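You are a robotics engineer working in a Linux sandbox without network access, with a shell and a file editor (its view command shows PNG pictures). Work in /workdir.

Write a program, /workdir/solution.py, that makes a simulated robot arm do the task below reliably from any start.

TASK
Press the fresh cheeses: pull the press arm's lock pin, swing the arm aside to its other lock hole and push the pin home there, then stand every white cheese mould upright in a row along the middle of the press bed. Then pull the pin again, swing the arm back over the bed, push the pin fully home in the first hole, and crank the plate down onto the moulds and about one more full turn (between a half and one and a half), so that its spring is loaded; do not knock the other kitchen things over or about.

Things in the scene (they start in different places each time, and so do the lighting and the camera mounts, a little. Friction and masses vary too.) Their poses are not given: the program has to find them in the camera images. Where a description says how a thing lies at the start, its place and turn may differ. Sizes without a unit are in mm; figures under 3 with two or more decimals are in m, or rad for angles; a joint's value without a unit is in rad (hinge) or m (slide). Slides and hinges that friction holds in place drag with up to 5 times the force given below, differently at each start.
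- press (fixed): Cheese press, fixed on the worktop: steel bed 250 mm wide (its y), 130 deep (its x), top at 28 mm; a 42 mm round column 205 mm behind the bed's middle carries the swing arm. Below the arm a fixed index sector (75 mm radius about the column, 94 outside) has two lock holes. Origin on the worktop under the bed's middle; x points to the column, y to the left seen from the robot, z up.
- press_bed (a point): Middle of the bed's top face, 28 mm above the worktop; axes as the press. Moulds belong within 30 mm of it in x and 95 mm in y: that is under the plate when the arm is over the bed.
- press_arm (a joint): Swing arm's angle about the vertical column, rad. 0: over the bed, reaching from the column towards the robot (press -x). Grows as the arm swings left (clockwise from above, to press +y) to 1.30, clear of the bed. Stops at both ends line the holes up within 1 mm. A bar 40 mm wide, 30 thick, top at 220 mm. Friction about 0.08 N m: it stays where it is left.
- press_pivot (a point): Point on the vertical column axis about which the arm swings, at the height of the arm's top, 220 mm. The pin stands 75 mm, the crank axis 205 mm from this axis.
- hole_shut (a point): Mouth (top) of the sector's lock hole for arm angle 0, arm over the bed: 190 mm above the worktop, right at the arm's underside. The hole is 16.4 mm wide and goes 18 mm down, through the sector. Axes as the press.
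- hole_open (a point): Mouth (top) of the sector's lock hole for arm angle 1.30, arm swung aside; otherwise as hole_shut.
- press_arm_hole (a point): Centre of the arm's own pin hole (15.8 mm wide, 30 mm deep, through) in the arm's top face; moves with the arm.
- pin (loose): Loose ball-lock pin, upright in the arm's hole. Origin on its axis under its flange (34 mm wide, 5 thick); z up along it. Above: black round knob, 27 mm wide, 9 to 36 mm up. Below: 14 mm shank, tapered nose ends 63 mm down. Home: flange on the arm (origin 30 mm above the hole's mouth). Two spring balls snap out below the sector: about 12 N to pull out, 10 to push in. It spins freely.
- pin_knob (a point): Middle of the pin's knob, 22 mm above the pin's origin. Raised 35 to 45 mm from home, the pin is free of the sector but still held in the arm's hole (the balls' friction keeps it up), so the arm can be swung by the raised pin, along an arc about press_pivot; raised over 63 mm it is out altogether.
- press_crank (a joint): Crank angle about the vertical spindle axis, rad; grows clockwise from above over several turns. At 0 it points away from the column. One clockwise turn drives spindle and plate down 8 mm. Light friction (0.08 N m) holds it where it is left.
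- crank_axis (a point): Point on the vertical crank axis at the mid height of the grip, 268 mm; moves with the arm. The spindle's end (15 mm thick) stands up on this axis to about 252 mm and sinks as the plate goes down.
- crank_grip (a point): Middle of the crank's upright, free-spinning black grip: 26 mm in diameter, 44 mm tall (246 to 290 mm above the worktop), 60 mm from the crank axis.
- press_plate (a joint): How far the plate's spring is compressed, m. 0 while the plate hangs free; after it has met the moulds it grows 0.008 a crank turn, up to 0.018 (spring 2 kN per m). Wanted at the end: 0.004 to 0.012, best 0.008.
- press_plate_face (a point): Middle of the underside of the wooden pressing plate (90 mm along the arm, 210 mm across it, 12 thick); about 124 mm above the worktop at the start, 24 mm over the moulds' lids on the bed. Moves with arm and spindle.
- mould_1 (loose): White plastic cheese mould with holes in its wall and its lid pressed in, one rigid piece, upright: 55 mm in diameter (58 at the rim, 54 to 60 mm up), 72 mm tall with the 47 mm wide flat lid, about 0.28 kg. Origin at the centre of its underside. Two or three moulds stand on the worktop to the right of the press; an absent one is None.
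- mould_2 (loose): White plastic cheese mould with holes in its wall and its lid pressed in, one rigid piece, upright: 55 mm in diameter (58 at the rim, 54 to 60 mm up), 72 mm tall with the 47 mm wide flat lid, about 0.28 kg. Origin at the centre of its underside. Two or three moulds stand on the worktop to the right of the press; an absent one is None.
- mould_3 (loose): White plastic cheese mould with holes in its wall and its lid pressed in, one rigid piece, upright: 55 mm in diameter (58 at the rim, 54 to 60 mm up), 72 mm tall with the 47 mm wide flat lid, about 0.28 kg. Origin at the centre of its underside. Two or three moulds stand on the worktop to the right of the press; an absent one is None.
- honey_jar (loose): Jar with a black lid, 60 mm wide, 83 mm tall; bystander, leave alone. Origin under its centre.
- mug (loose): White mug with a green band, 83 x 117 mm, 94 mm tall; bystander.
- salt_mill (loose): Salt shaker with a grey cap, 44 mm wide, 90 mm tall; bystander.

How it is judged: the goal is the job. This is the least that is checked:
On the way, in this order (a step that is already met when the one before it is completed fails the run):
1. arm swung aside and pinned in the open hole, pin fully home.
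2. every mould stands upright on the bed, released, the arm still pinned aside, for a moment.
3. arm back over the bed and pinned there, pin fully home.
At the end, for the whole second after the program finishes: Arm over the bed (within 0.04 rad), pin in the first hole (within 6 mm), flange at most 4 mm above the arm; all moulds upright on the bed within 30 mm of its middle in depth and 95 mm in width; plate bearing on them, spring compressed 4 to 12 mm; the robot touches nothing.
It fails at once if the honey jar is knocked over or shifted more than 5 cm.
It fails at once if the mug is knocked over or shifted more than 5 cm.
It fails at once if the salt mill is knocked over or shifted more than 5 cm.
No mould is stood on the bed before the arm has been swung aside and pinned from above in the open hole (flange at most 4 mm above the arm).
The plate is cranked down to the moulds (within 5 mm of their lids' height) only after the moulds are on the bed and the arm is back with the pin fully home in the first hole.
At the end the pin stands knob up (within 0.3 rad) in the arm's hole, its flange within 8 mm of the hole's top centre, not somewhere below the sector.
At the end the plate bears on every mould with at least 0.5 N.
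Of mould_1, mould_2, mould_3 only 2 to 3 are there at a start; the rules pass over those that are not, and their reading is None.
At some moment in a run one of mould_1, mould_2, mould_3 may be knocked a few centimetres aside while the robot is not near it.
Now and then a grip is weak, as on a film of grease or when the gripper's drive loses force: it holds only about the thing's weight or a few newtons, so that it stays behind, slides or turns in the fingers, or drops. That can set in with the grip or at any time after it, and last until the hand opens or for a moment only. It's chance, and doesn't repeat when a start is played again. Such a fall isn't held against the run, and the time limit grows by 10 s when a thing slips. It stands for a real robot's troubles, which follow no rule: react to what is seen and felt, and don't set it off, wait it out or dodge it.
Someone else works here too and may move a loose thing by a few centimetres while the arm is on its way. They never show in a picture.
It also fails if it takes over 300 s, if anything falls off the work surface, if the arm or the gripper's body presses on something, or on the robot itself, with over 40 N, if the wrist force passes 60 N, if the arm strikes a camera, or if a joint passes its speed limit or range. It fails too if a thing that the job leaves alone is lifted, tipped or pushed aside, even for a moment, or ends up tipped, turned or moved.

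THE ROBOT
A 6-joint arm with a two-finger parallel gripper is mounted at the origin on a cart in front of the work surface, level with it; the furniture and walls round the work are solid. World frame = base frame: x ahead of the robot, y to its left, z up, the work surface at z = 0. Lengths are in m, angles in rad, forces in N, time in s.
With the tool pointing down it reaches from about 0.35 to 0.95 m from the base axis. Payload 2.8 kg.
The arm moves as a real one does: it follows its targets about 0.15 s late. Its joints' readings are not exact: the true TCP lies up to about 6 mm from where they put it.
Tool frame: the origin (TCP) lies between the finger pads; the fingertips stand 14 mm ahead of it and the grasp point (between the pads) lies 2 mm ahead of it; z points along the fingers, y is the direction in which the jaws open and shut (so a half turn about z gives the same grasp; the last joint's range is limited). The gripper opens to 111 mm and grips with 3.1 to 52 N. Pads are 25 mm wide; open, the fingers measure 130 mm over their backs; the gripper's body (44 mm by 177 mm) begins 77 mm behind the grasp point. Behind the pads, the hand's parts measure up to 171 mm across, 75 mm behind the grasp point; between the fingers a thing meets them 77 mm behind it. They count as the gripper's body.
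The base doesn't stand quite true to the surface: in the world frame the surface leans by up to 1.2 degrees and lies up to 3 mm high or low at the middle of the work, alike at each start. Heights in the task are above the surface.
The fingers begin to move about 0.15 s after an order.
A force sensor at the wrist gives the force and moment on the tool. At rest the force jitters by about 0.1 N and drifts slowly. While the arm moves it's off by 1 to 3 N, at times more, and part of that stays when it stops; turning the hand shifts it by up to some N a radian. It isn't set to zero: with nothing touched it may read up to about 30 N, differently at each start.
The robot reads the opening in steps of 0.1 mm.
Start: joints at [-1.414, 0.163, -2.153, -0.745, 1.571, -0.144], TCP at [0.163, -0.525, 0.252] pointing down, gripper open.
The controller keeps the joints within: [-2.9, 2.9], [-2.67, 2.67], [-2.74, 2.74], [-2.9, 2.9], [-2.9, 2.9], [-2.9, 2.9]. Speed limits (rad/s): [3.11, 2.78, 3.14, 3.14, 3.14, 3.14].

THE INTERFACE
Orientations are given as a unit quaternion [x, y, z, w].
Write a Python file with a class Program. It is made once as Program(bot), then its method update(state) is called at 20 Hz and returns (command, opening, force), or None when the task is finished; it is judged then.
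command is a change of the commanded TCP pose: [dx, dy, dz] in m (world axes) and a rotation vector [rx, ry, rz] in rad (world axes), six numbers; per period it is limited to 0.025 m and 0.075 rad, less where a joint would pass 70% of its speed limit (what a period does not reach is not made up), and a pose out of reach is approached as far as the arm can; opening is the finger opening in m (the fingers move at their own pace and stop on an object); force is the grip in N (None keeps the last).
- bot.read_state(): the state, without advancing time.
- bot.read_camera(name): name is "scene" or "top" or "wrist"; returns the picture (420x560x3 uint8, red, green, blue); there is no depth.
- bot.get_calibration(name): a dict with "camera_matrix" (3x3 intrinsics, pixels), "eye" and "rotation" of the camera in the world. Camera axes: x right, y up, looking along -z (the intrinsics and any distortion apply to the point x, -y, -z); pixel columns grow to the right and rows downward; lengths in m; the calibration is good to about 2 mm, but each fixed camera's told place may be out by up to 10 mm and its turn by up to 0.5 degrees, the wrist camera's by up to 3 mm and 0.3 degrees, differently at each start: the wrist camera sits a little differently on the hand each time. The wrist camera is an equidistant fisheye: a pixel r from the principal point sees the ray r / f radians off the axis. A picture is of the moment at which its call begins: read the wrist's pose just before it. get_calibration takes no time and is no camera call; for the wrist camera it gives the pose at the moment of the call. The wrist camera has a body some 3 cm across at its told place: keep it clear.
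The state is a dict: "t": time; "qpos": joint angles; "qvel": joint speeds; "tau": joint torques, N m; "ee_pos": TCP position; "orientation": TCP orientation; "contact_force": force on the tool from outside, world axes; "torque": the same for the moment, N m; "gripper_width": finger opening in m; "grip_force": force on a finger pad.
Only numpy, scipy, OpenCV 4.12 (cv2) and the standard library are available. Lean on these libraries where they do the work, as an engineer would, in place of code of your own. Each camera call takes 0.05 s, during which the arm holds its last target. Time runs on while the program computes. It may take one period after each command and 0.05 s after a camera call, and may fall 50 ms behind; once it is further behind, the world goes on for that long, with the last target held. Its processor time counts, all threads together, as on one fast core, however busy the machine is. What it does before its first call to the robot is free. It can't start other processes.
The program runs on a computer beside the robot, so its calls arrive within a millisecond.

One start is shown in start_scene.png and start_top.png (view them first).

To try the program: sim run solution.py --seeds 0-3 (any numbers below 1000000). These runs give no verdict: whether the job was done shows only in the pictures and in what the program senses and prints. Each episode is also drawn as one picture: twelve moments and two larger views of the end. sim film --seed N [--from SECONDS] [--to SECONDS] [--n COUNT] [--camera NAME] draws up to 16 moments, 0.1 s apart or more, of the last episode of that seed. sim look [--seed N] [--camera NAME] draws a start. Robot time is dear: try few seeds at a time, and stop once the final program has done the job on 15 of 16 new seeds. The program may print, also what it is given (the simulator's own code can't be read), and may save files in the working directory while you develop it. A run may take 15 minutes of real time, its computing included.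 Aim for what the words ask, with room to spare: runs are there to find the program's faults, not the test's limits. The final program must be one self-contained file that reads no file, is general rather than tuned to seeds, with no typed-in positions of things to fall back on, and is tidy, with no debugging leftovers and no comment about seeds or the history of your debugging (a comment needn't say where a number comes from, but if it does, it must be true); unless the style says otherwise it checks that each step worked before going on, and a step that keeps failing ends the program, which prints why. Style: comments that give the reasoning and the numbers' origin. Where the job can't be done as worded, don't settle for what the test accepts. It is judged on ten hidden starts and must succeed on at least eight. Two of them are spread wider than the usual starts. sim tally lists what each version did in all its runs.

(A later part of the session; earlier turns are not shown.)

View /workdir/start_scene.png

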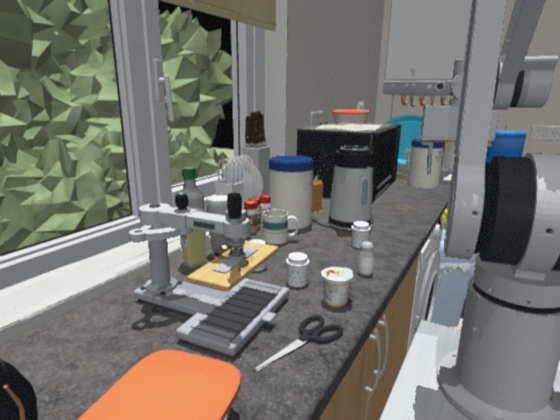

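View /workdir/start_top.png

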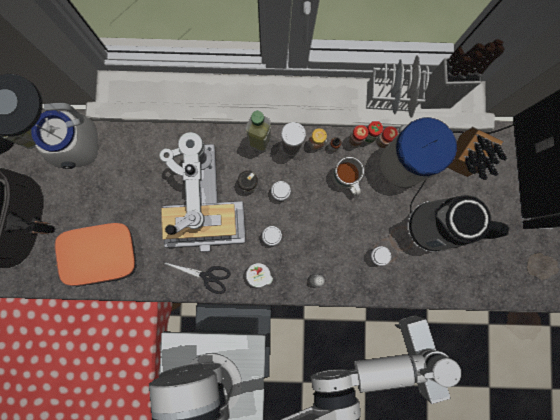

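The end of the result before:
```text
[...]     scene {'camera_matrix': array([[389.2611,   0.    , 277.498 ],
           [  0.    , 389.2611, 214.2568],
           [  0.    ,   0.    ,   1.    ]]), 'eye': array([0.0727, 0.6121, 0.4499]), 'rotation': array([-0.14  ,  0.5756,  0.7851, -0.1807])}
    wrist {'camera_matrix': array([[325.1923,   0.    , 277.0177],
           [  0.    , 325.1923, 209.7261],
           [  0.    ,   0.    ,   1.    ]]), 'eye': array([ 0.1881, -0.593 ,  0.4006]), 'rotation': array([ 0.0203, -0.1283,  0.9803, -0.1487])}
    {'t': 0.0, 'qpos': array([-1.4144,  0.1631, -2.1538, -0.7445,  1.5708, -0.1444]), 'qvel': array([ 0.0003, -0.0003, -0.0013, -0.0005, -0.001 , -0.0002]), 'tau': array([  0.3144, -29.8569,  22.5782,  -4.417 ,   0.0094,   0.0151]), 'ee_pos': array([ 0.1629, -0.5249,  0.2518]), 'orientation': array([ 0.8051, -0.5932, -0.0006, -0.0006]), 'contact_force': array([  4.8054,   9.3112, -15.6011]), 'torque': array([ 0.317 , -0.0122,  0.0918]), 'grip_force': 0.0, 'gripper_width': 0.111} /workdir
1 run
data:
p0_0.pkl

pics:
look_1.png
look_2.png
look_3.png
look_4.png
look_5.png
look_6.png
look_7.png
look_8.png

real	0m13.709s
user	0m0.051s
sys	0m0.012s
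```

```bash
cd /workdir; cat > dev/a.py <<'E'
import numpy as np,pickle,cv2
from scipy.spatial.transform import Rotation as R
np.set_printoptions(precision=4,suppress=True)
d=pickle.load(open('data/p0_0.pkl','rb'))
im,c=d['top'];K=c['camera_matrix'];Rc=R.from_quat(c['rotation']).as_matrix()@np.diag([1,-1,-1]);e=c['eye']
def bp(u,v,z):
    r=Rc@np.linalg.solve(K,[u,v,1]);return e+r*(z-e[2])/r[2]
for n,u,v,z in [('pivot',295,122,.22),('pin',281,186,.245),('crank',260,302,.25),('grip',237,355,.29),('open',232,138,.19),('m',518,270,.072),('m',517,356,.072),('m',562,445,.072),('bottle',396,73,.22),('kettle',890,300,.25),('edge',500,533,0),('back',200,85,0),('yog',408,460,.06),('can',815,135,.2)]:
    print(n,bp(u/2.4+90-.3,v/2.4+90-.3,z))
st=d['st'];Rt=R.from_quat(st['orientation']).as_matrix();c=d['wrist'][1]
print(Rt.T@(c['eye']-st['ee_pos']),Rt.T@R.from_quat(c['rotation']).as_matrix()@np.diag([1,-1,-1]))
E
python3 dev/a.py
```

```text
pivot [ 0.7217 -0.0148  0.22  ]
pin [ 0.6455 -0.0036  0.245 ]
crank [0.5194 0.0169 0.25  ]
grip [0.4615 0.0336 0.29  ]
open [0.7105 0.0604 0.19  ]
m [ 0.5726 -0.2701  0.072 ]
m [ 0.4674 -0.2683  0.072 ]
m [ 0.3597 -0.3222  0.072 ]
bottle [ 0.7767 -0.1265  0.22  ]
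kettle [ 0.5211 -0.6547  0.25  ]
edge [ 0.2459 -0.2502  0.    ]
back [0.8231 0.1385 0.    ]
yog [ 0.341  -0.1355  0.06  ]
can [ 0.7107 -0.5955  0.2   ]
[ 0.0723 -0.004  -0.1489] [[ 0.0005 -0.9667 -0.2561]
 [ 1.     -0.      0.0019]
 [-0.0018 -0.2561  0.9667]]
```

```bash
cd /workdir; cat > dev/base.py <<'E'
import numpy as np, pickle, cv2
from scipy.spatial.transform import Rotation as R
np.set_printoptions(precision=4,suppress=True,linewidth=160)
def down(yaw): return R.from_euler('z',yaw)*R.from_euler('x',np.pi)
class Base:
    def __init__(s,bot):
        s.bot=bot; s.st=bot.read_state(); s.p=s.st['ee_pos'].copy(); s.R=R.from_quat(s.st['orientation'])
        s.open=0.111; s.force=20; s.g=s.run(); s.shots=[]; s.log=[]
    def update(s,st):
        s.st=st; s.log.append((st,s.p.copy(),s.R.as_quat()))
        try: c=next(s.g)
        except StopIteration:
            pickle.dump((s.shots,s.log),open(s.out,'wb')); return None
        return c,s.open,s.force
    def step(s,p,Rn=None):
        Rn=s.R if Rn is None else Rn
        c=np.r_[p-s.p,(Rn*s.R.inv()).as_rotvec()]; s.p=np.array(p,float); s.R=Rn; return c
    def wait(s,t):
        for i in range(int(t*20)): yield np.zeros(6)
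    def move(s,p,Rn=None,v=0.25,w=0.9):
        p0=s.p.copy();R0=s.R;Rn=R0 if Rn is None else Rn; rv=(Rn*R0.inv()).as_rotvec();p=np.array(p,float)
        T=max(np.linalg.norm(p-p0)/v,np.linalg.norm(rv)/w,0.2)*1.5;n=int(T*20)+1
        for i in range(1,n+1):
            u=i/n;u=u*u*(3-2*u)
            yield s.step(p0+u*(p-p0),R.from_rotvec(u*rv)*R0)
    def shot(s,name,tag=''):
        st=s.bot.read_state();c=s.bot.get_calibration(name);s.shots.append((name,tag,s.bot.read_camera(name),c,st))
        print(len(s.shots)-1,name,tag,round(st['t'],2),st['ee_pos']-s.p,st['qpos'],st['contact_force'])
E
cat dev/base.py > dev/probe1.py; cat >> dev/probe1.py <<'E'
class Program(Base):
    out='/workdir/data/p1.pkl'
    def run(s):
        s.shot('top');s.shot('scene');s.shot('wrist')
        yield from s.move([0.2,-0.5,0.38])
        for p,yaw in [([0.45,-0.28,0.25],0),([0.467,-0.268,0.14],0),([0.42,-0.25,0.38],0),([0.58,0.0,0.38],0),([0.645,0,0.33],0),([0.645,0,0.33],1.57),([0.645,0,0.33],0),([0.645,0,0.33],-1.57),([0.52,0,0.33],-1.57),([0.52,0,0.33],0),([0.45,0,0.33],1.57),([0.45,0,0.33],2.6)]:
            yield from s.move(p,down(yaw)); yield from s.wait(.5); s.shot('wrist')
        s.shot('top');s.shot('scene')
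        s.open=0.04;yield from s.wait(1.5);s.shot('wrist')
        s.open=0.0;yield from s.wait(1.5);s.shot('wrist')
E
time sim run dev/probe1.py --seeds 0
cat > dev/mont.py <<'E'
import pickle,sys,cv2,numpy as np
sh,log=pickle.load(open(sys.argv[1],'rb'));idx=eval(sys.argv[2]);nc=int(sys.argv[3]);f=float(sys.argv[4]) if len(sys.argv)>4 else 1
ims=[]
for i in idx:
    im=cv2.resize(sh[i][2][...,::-1].copy(),None,fx=f,fy=f,interpolation=cv2.INTER_CUBIC);cv2.putText(im,f'{i} {sh[i][1]}',(5,18),0,.6,(0,255,255),2);ims.append(im)
while len(ims)%nc: ims.append(ims[0]*0)
cv2.imwrite(sys.argv[5] if len(sys.argv)>5 else 'm.png',np.vstack([np.hstack(ims[i:i+nc]) for i in range(0,len(ims),nc)]))
E
python3 dev/mont.py data/p1.pkl "[3,4,5,6,7,8,10,11,12,13,14,15,16,17,18]" 3
```

View /workdir/m.png

```text
seed 0: ran (34.55 s)
  peaks (forces smoothed over 0.04 s; joint_speed as a share of its limit): {'wrist_N': 1.14, 'joint_speed': 0.29}
  printed:
    0 top  0.0 [0. 0. 0.] [-1.4144  0.1631 -2.1538 -0.7445  1.5708 -0.1444] [  4.8054   9.3112 -15.6011]
    1 scene  0.05 [ 0.  0. -0.] [-1.4144  0.1631 -2.1538 -0.7445  1.5708 -0.1444] [  4.7551   9.2851 -15.5872]
    2 wrist  0.1 [ 0.  0. -0.] [-1.4144  0.1631 -2.1538 -0.7445  1.5708 -0.1444] [  4.7911   9.1743 -15.5474]
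    3 wrist  3.65 [-0.0005 -0.0003  0.0007] [-0.7078  0.1225 -2.2109 -0.7638  1.5716 -0.7073] [  1.0267   7.7503 -15.6116]
    4 wrist  4.9 [ 0.0002 -0.0006  0.0005] [-0.6695  0.4189 -2.2985 -1.1477  1.5716 -0.6699] [  1.2819   7.7892 -15.7132]
    5 wrist  6.95 [-0.     -0.      0.0003] [-0.7    -0.1693 -2.0583 -0.3193  1.5716 -0.7001] [  1.1354   7.9828 -15.5266]
    6 wrist  9.3 [-0.0001 -0.0005  0.0011] [-0.1381  0.0563 -1.8469 -0.3346  1.5716 -0.1376] [  1.1645   7.413  -15.6234]
    7 wrist  10.35 [ 0.0001 -0.0004 -0.0003] [-0.1237  0.2559 -1.7649 -0.4499  1.5708 -0.1236] [  1.3664   7.6471 -15.7026]
    8 wrist  13.55 [ 0.0005 -0.0005  0.0015] [-0.1236  0.2543 -1.7635 -0.45    1.5708 -1.694 ] [  2.4982   3.2266 -15.7057]
    9 wrist  16.75 [ 0.0002 -0.0003  0.001 ] [-0.1237  0.2543 -1.7634 -0.448   1.5715 -0.1237] [  1.0687   7.9313 -15.643 ]
    10 wrist  19.95 [ 0.0001 -0.0008  0.001 ] [-0.1237  0.2543 -1.7634 -0.448   1.5692  1.4469] [  5.6836   9.1699 -15.3636]
    11 wrist  21.3 [ 0.0003 -0.0001 -0.0001] [-0.1523 -0.0331 -2.0945 -0.4891  1.5692  1.4175] [  5.748    9.5432 -15.4933]
    12 wrist  24.5 [ 0.0002 -0.0009  0.0006] [-0.1542 -0.0352 -2.0967 -0.4925  1.5702 -0.1535] [  1.4632   7.5657 -15.5898]
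    13 wrist  27.7 [ 0.0002 -0.0004  0.0008] [-0.1784 -0.2195 -2.2485 -0.4588  1.5725 -1.7484] [  2.8441   3.2758 -15.5374]
    14 wrist  30.0 [-0.0003 -0.0003  0.0002] [-0.1784 -0.2195 -2.2485 -0.4562  1.5725 -2.778 ] [  5.9661   3.5447 -15.6844]
    15 top  30.05 [-0.0004 -0.0003  0.0002] [-0.1784 -0.2195 -2.2485 -0.4562  1.5725 -2.778 ] [  6.0389   3.8509 -15.6441]
    16 scene  30.1 [-0.0003 -0.0003  0.0002] [-0.1784 -0.2195 -2.2485 -0.4562  1.5725 -2.778 ] [  6.0694   3.5222 -15.44  ]
    17 wrist  31.65 [-0.0004 -0.0005  0.0002] [-0.1784 -0.2194 -2.2485 -0.4562  1.5716 -2.778 ] [  6.0571   3.3703 -15.5366]
    18 wrist  33.2 [-0.0004 -0.0005  0.0002] [-0.1784 -0.2195 -2.2485 -0.4562  1.5717 -2.778 ] [  5.9911   3.4035 -15.4312]
seed 0 drawn, picture: /workdir/pics/film_2_0.png
1 run

real	1m40.456s
user	0m0.053s
sys	0m0.017s
```

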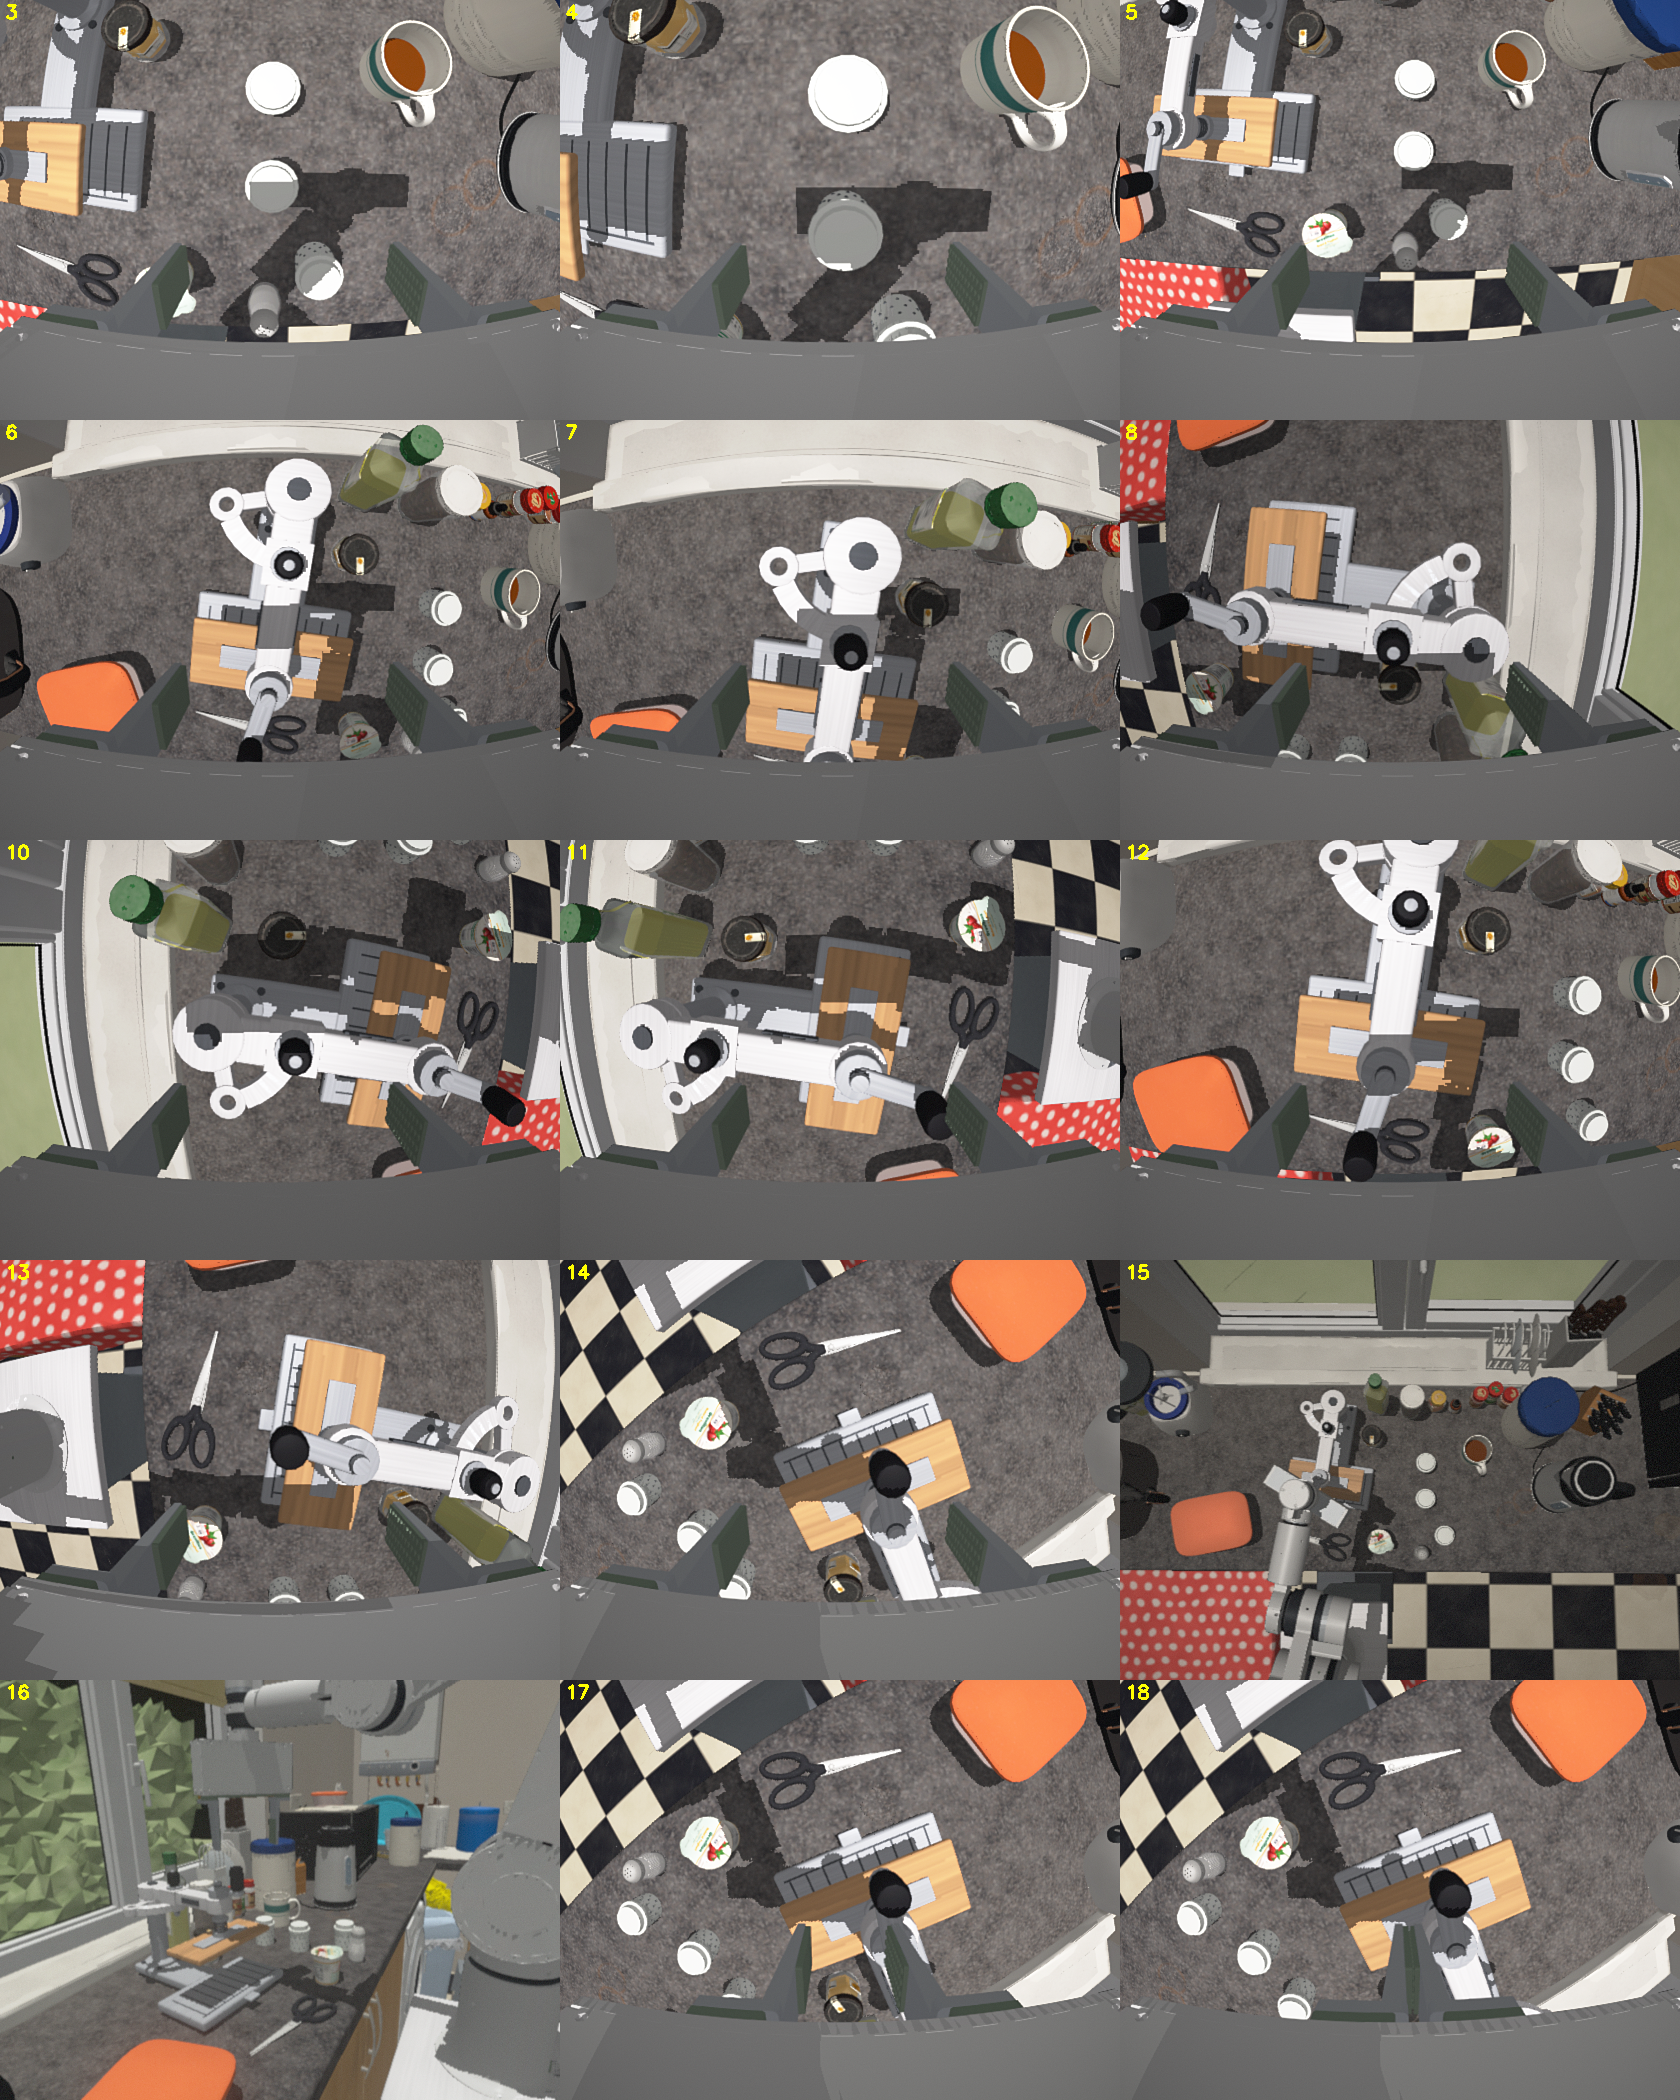

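```bash
cd /workdir; python3 -c "
import pickle,cv2,numpy as np
sh,log=pickle.load(open('data/p1.pkl','rb'))
def c(i,x,y,w=200,h=200): return cv2.resize(sh[i][2][y:y+h,x:x+w,::-1].copy(),(800,800),interpolation=cv2.INTER_CUBIC)
cv2.imwrite('m.png',np.vstack([np.hstack([c(7,180,80),c(13,130,80,260,260)]),np.hstack([c(16,110,160),c(0,150,110,160,160)])]))
"
```

View /workdir/m.png

View /workdir/pics/film_2_0.png

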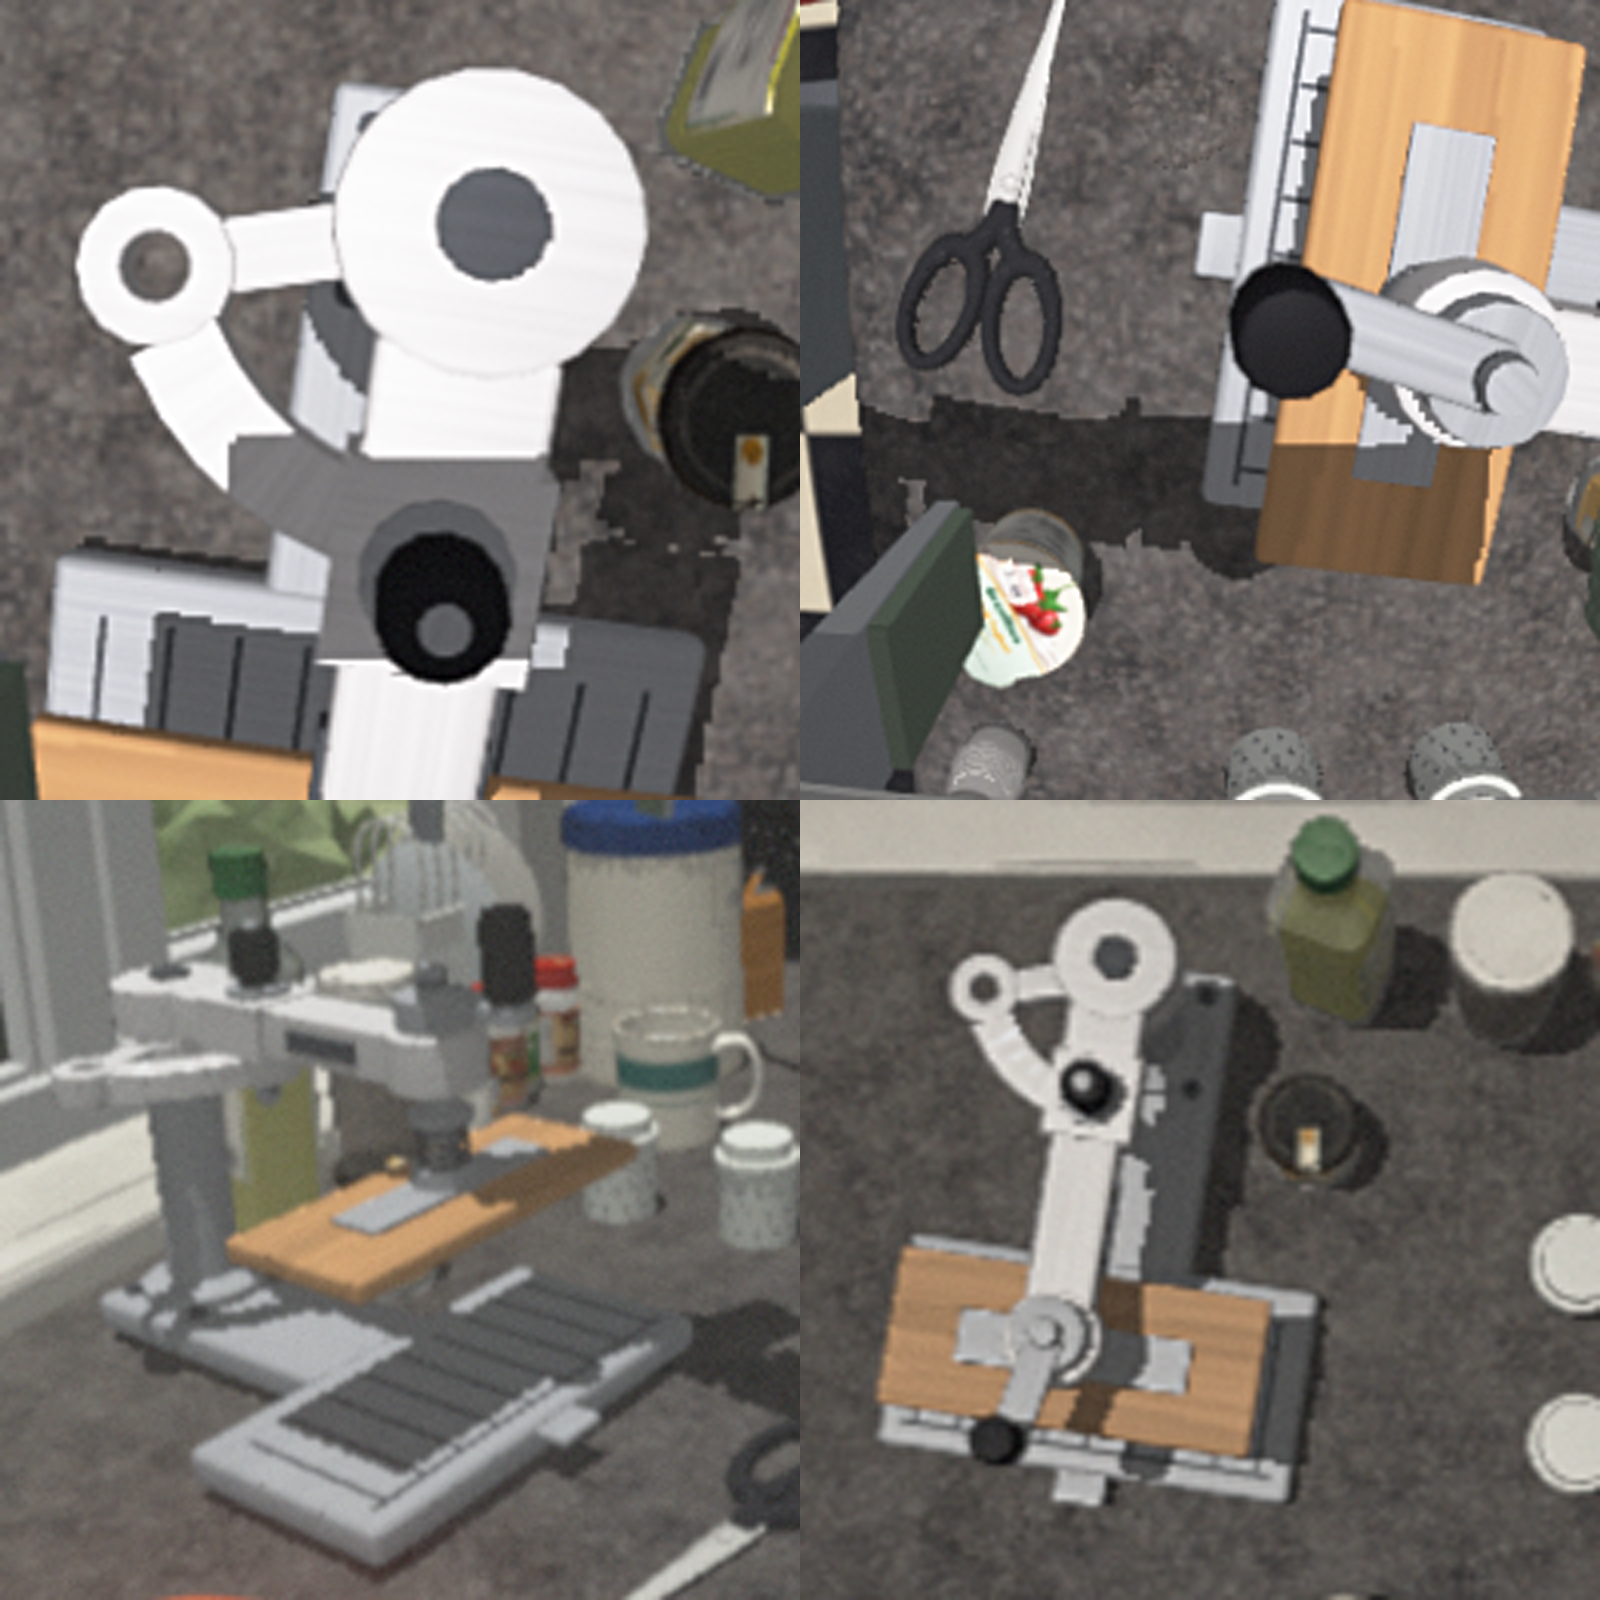

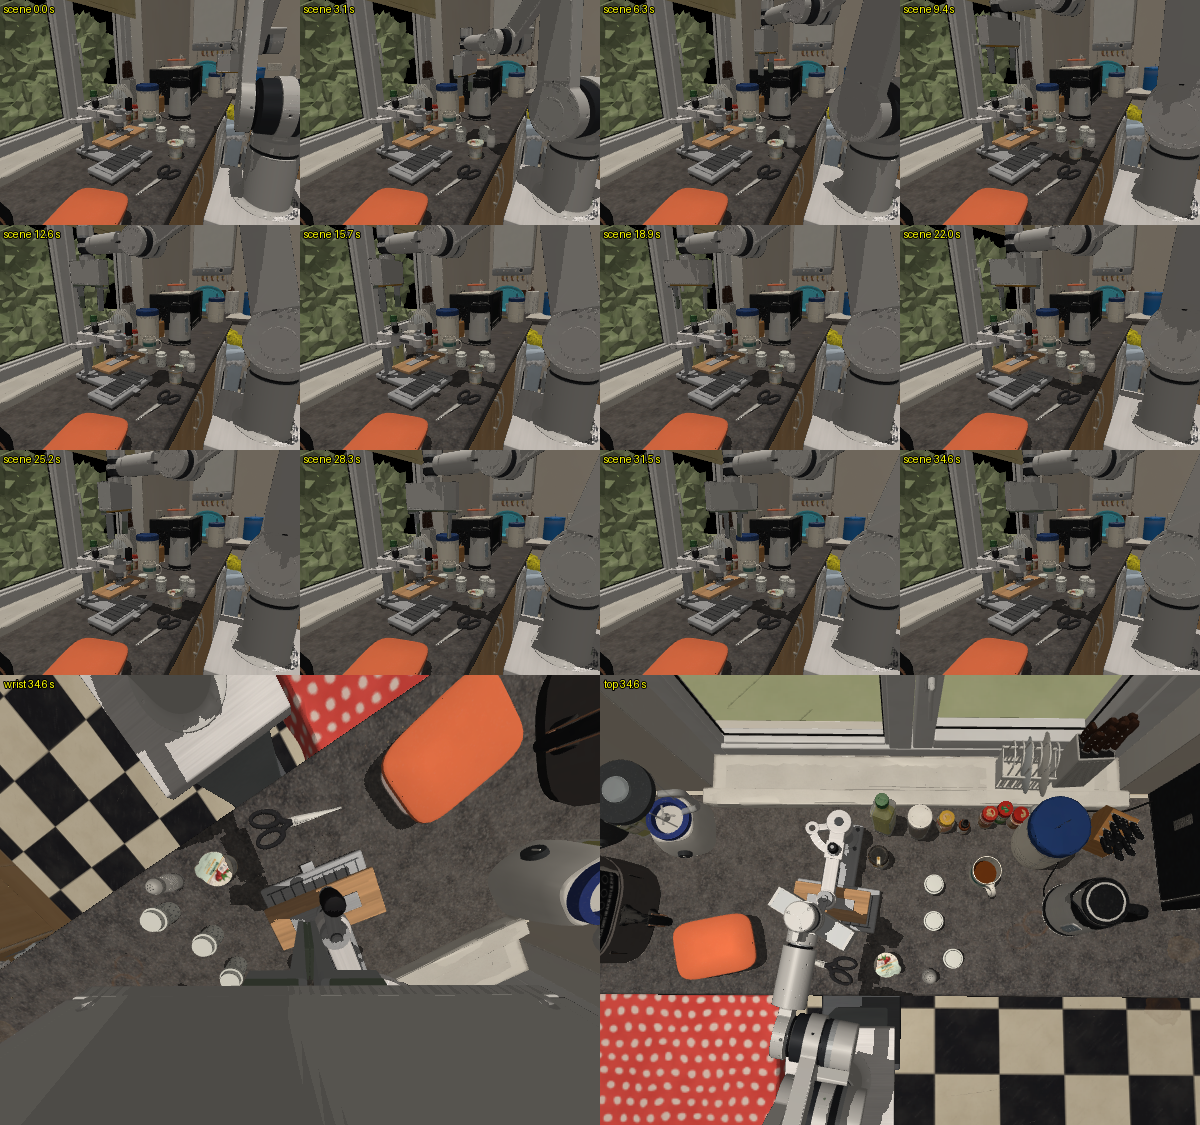

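```bash
cd /workdir; cat > dev/vis.py <<'E'
import numpy as np,pickle,cv2
from scipy.spatial.transform import Rotation as R
from scipy.optimize import least_squares
from scipy.ndimage import map_coordinates
np.set_printoptions(precision=4,suppress=True,linewidth=160)
class View:
    def __init__(s,name,im,c,st):
        s.im=im;s.fish=name=='wrist';s.K=c['camera_matrix'];s.eye=c['eye'].copy();s.R=R.from_quat(c['rotation']).as_matrix()@np.diag([1,-1,-1]);s.st=st
        s.Rt=R.from_quat(st['orientation']).as_matrix()
        s.g=cv2.GaussianBlur(np.log(im.astype(np.float32).mean(2)+15),(0,0),0.7)
    def proj(s,P,m=np.zeros(3)):
        q=(np.asarray(P)-s.eye-s.Rt@m)@s.R
        if s.fish:
            r=np.hypot(q[...,0],q[...,1])+1e-12;k=np.arctan2(r,q[...,2])/r
        else:k=1/q[...,2]
        return q[...,:2]*k[...,None]*s.K[0,0]+s.K[:2,2]
    def ray(s,uv):
        d=(np.asarray(uv,float)-s.K[:2,2])/s.K[0,0]
        if s.fish:
            r=np.hypot(*d);v=np.r_[d/r*np.sin(r),np.cos(r)]
        else:v=np.r_[d,1]
        return s.R@v/np.linalg.norm(v)
    def ortho(s,x0,x1,y0,y1,z,res,img=None):
        X,Y=np.meshgrid(np.arange(x1,x0,-res),np.arange(y1,y0,-res),indexing='ij')
        uv=s.proj(np.stack([X,Y,X*0+z],-1)).astype(np.float32)
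        return cv2.remap(s.im if img is None else img,uv,None,cv2.INTER_LINEAR)
def load(f):
    sh,log=pickle.load(open(f,'rb'));return [View(n,im,c,st) for n,t,im,c,st in sh],log
E
cat > dev/a.py <<'E'
from vis import *
V,log=load('data/p1.pkl')
def circ(c,r,n=40):
    a=np.arange(n)*2*np.pi/n;N=np.c_[np.cos(a),np.sin(a),a*0];return c+r*N,N
def search(v,P,N,pol,rng,m):
    uv=v.proj(P,m);T=np.cross([0,0,1],N);t=v.proj(P+1e-4*T,m)-uv;n=np.c_[t[:,1],-t[:,0]];n/=np.linalg.norm(n,axis=1)[:,None]
    n*=np.sign(((v.proj(P+1e-4*N,m)-uv)*n).sum(1))[:,None]
    s=np.arange(-rng,rng+.01,.25);q=uv[:,None]+s[None,:,None]*n[:,None]
    g=map_coordinates(v.g,[q[...,1],q[...,0]],order=1);d=pol*(g[:,4:]-g[:,:-4]);k=d.argmax(1)
    return uv+s[k+2][:,None]*n,n,(d.max(1)>.08)&(uv[:,1]<335)&(uv[:,1]>3)
ids=[6,7,8,9,10,11,12,13]
F={'cap':([.7217,-.0148,.222],.012,1),'hub':([.7217,-.0148,.22],.032,-1),'ring':([.7105,.0604,.19],.019,-1),'btn':([.6455,-.0036,.258],.005,-1),'grip':([.4615,.0336,.29],.013,1)}
# init by hand from view 7
def bp(v,uv,z):
    r=v.ray(uv);return v.eye+r*(z-v.eye[2])/r[2]
x=[]
for k,uv,vi in [('cap',(180+494/4,80+224/4),7),('hub',(180+490/4,80+224/4),7),('ring',(180+156/4,80+265/4),7),('btn',(180+444/4,80+630/4),7),('grip',(130+490*.325,80+340*.325),13)]:
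    x+=list(bp(V[vi],uv,F[k][0][2]))+[F[k][1]]
x=np.r_[x,0,0];print(x)
for rng in [8,6,4,3,2,2]:
    O=[]
    for i in ids:
        for j,k in enumerate(F):
            P,N=circ(x[4*j:4*j+3],x[4*j+3]);O.append((i,j)+search(V[i],P,N,F[k][2],min(rng,5) if k=='btn' else rng,np.r_[x[-2:],0]))
    def res(x,split=False):
        o=[((V[i].proj(circ(x[4*j:4*j+3],x[4*j+3])[0],np.r_[x[-2:],0])-uv)*n).sum(1)[ok] for i,j,uv,n,ok in O]
        return o if split else np.concatenate(o)
    x=least_squares(res,x,loss='cauchy',f_scale=rng/5,x_scale=1e-3).x
print(x[:-2].reshape(-1,4),x[-2:]);print(np.array([np.median(abs(r)) if len(r) else -1 for r in res(x,True)]).reshape(len(ids),-1))
X=x[:-2].reshape(-1,4);print([np.linalg.norm(X[0,:2]-X[j,:2]) for j in range(5)],[np.arctan2(*(X[0,:2]-X[j,:2])[::-1]) for j in range(5)])
m=np.r_[x[-2:],0]
# finger geometry: intersect with pad plane y=-0.0555
v=V[7]
im=cv2.resize(v.im[230:350,60:200,::-1].copy(),None,fx=6,fy=6,interpolation=cv2.INTER_CUBIC)
im2=cv2.resize(V[17].im[230:350,210:350,::-1].copy(),None,fx=6,fy=6,interpolation=cv2.INTER_CUBIC)
im3=cv2.resize(V[16].im[20:200,50:260,::-1].copy(),None,fx=4,fy=4,interpolation=cv2.INTER_CUBIC)
im4=cv2.resize(V[1].im[40:220,350:560,::-1].copy(),None,fx=4,fy=4,interpolation=cv2.INTER_CUBIC)
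cv2.imwrite('m.png',cv2.convertScaleAbs(np.vstack([np.hstack([im,im2]),np.hstack([im3,im4])]),alpha=1.7))
E
PYTHONPATH=dev python3 dev/a.py
```

View /workdir/m.png

```text
Traceback (most recent call last):
  File "/workdir/dev/a.py", line 1, in <module>
    from vis import *
  File "/workdir/dev/vis.py", line 1, in <module>
    import numpy as np,pickle,cv2
ModuleNotFoundError: No module named 'cv2'
```

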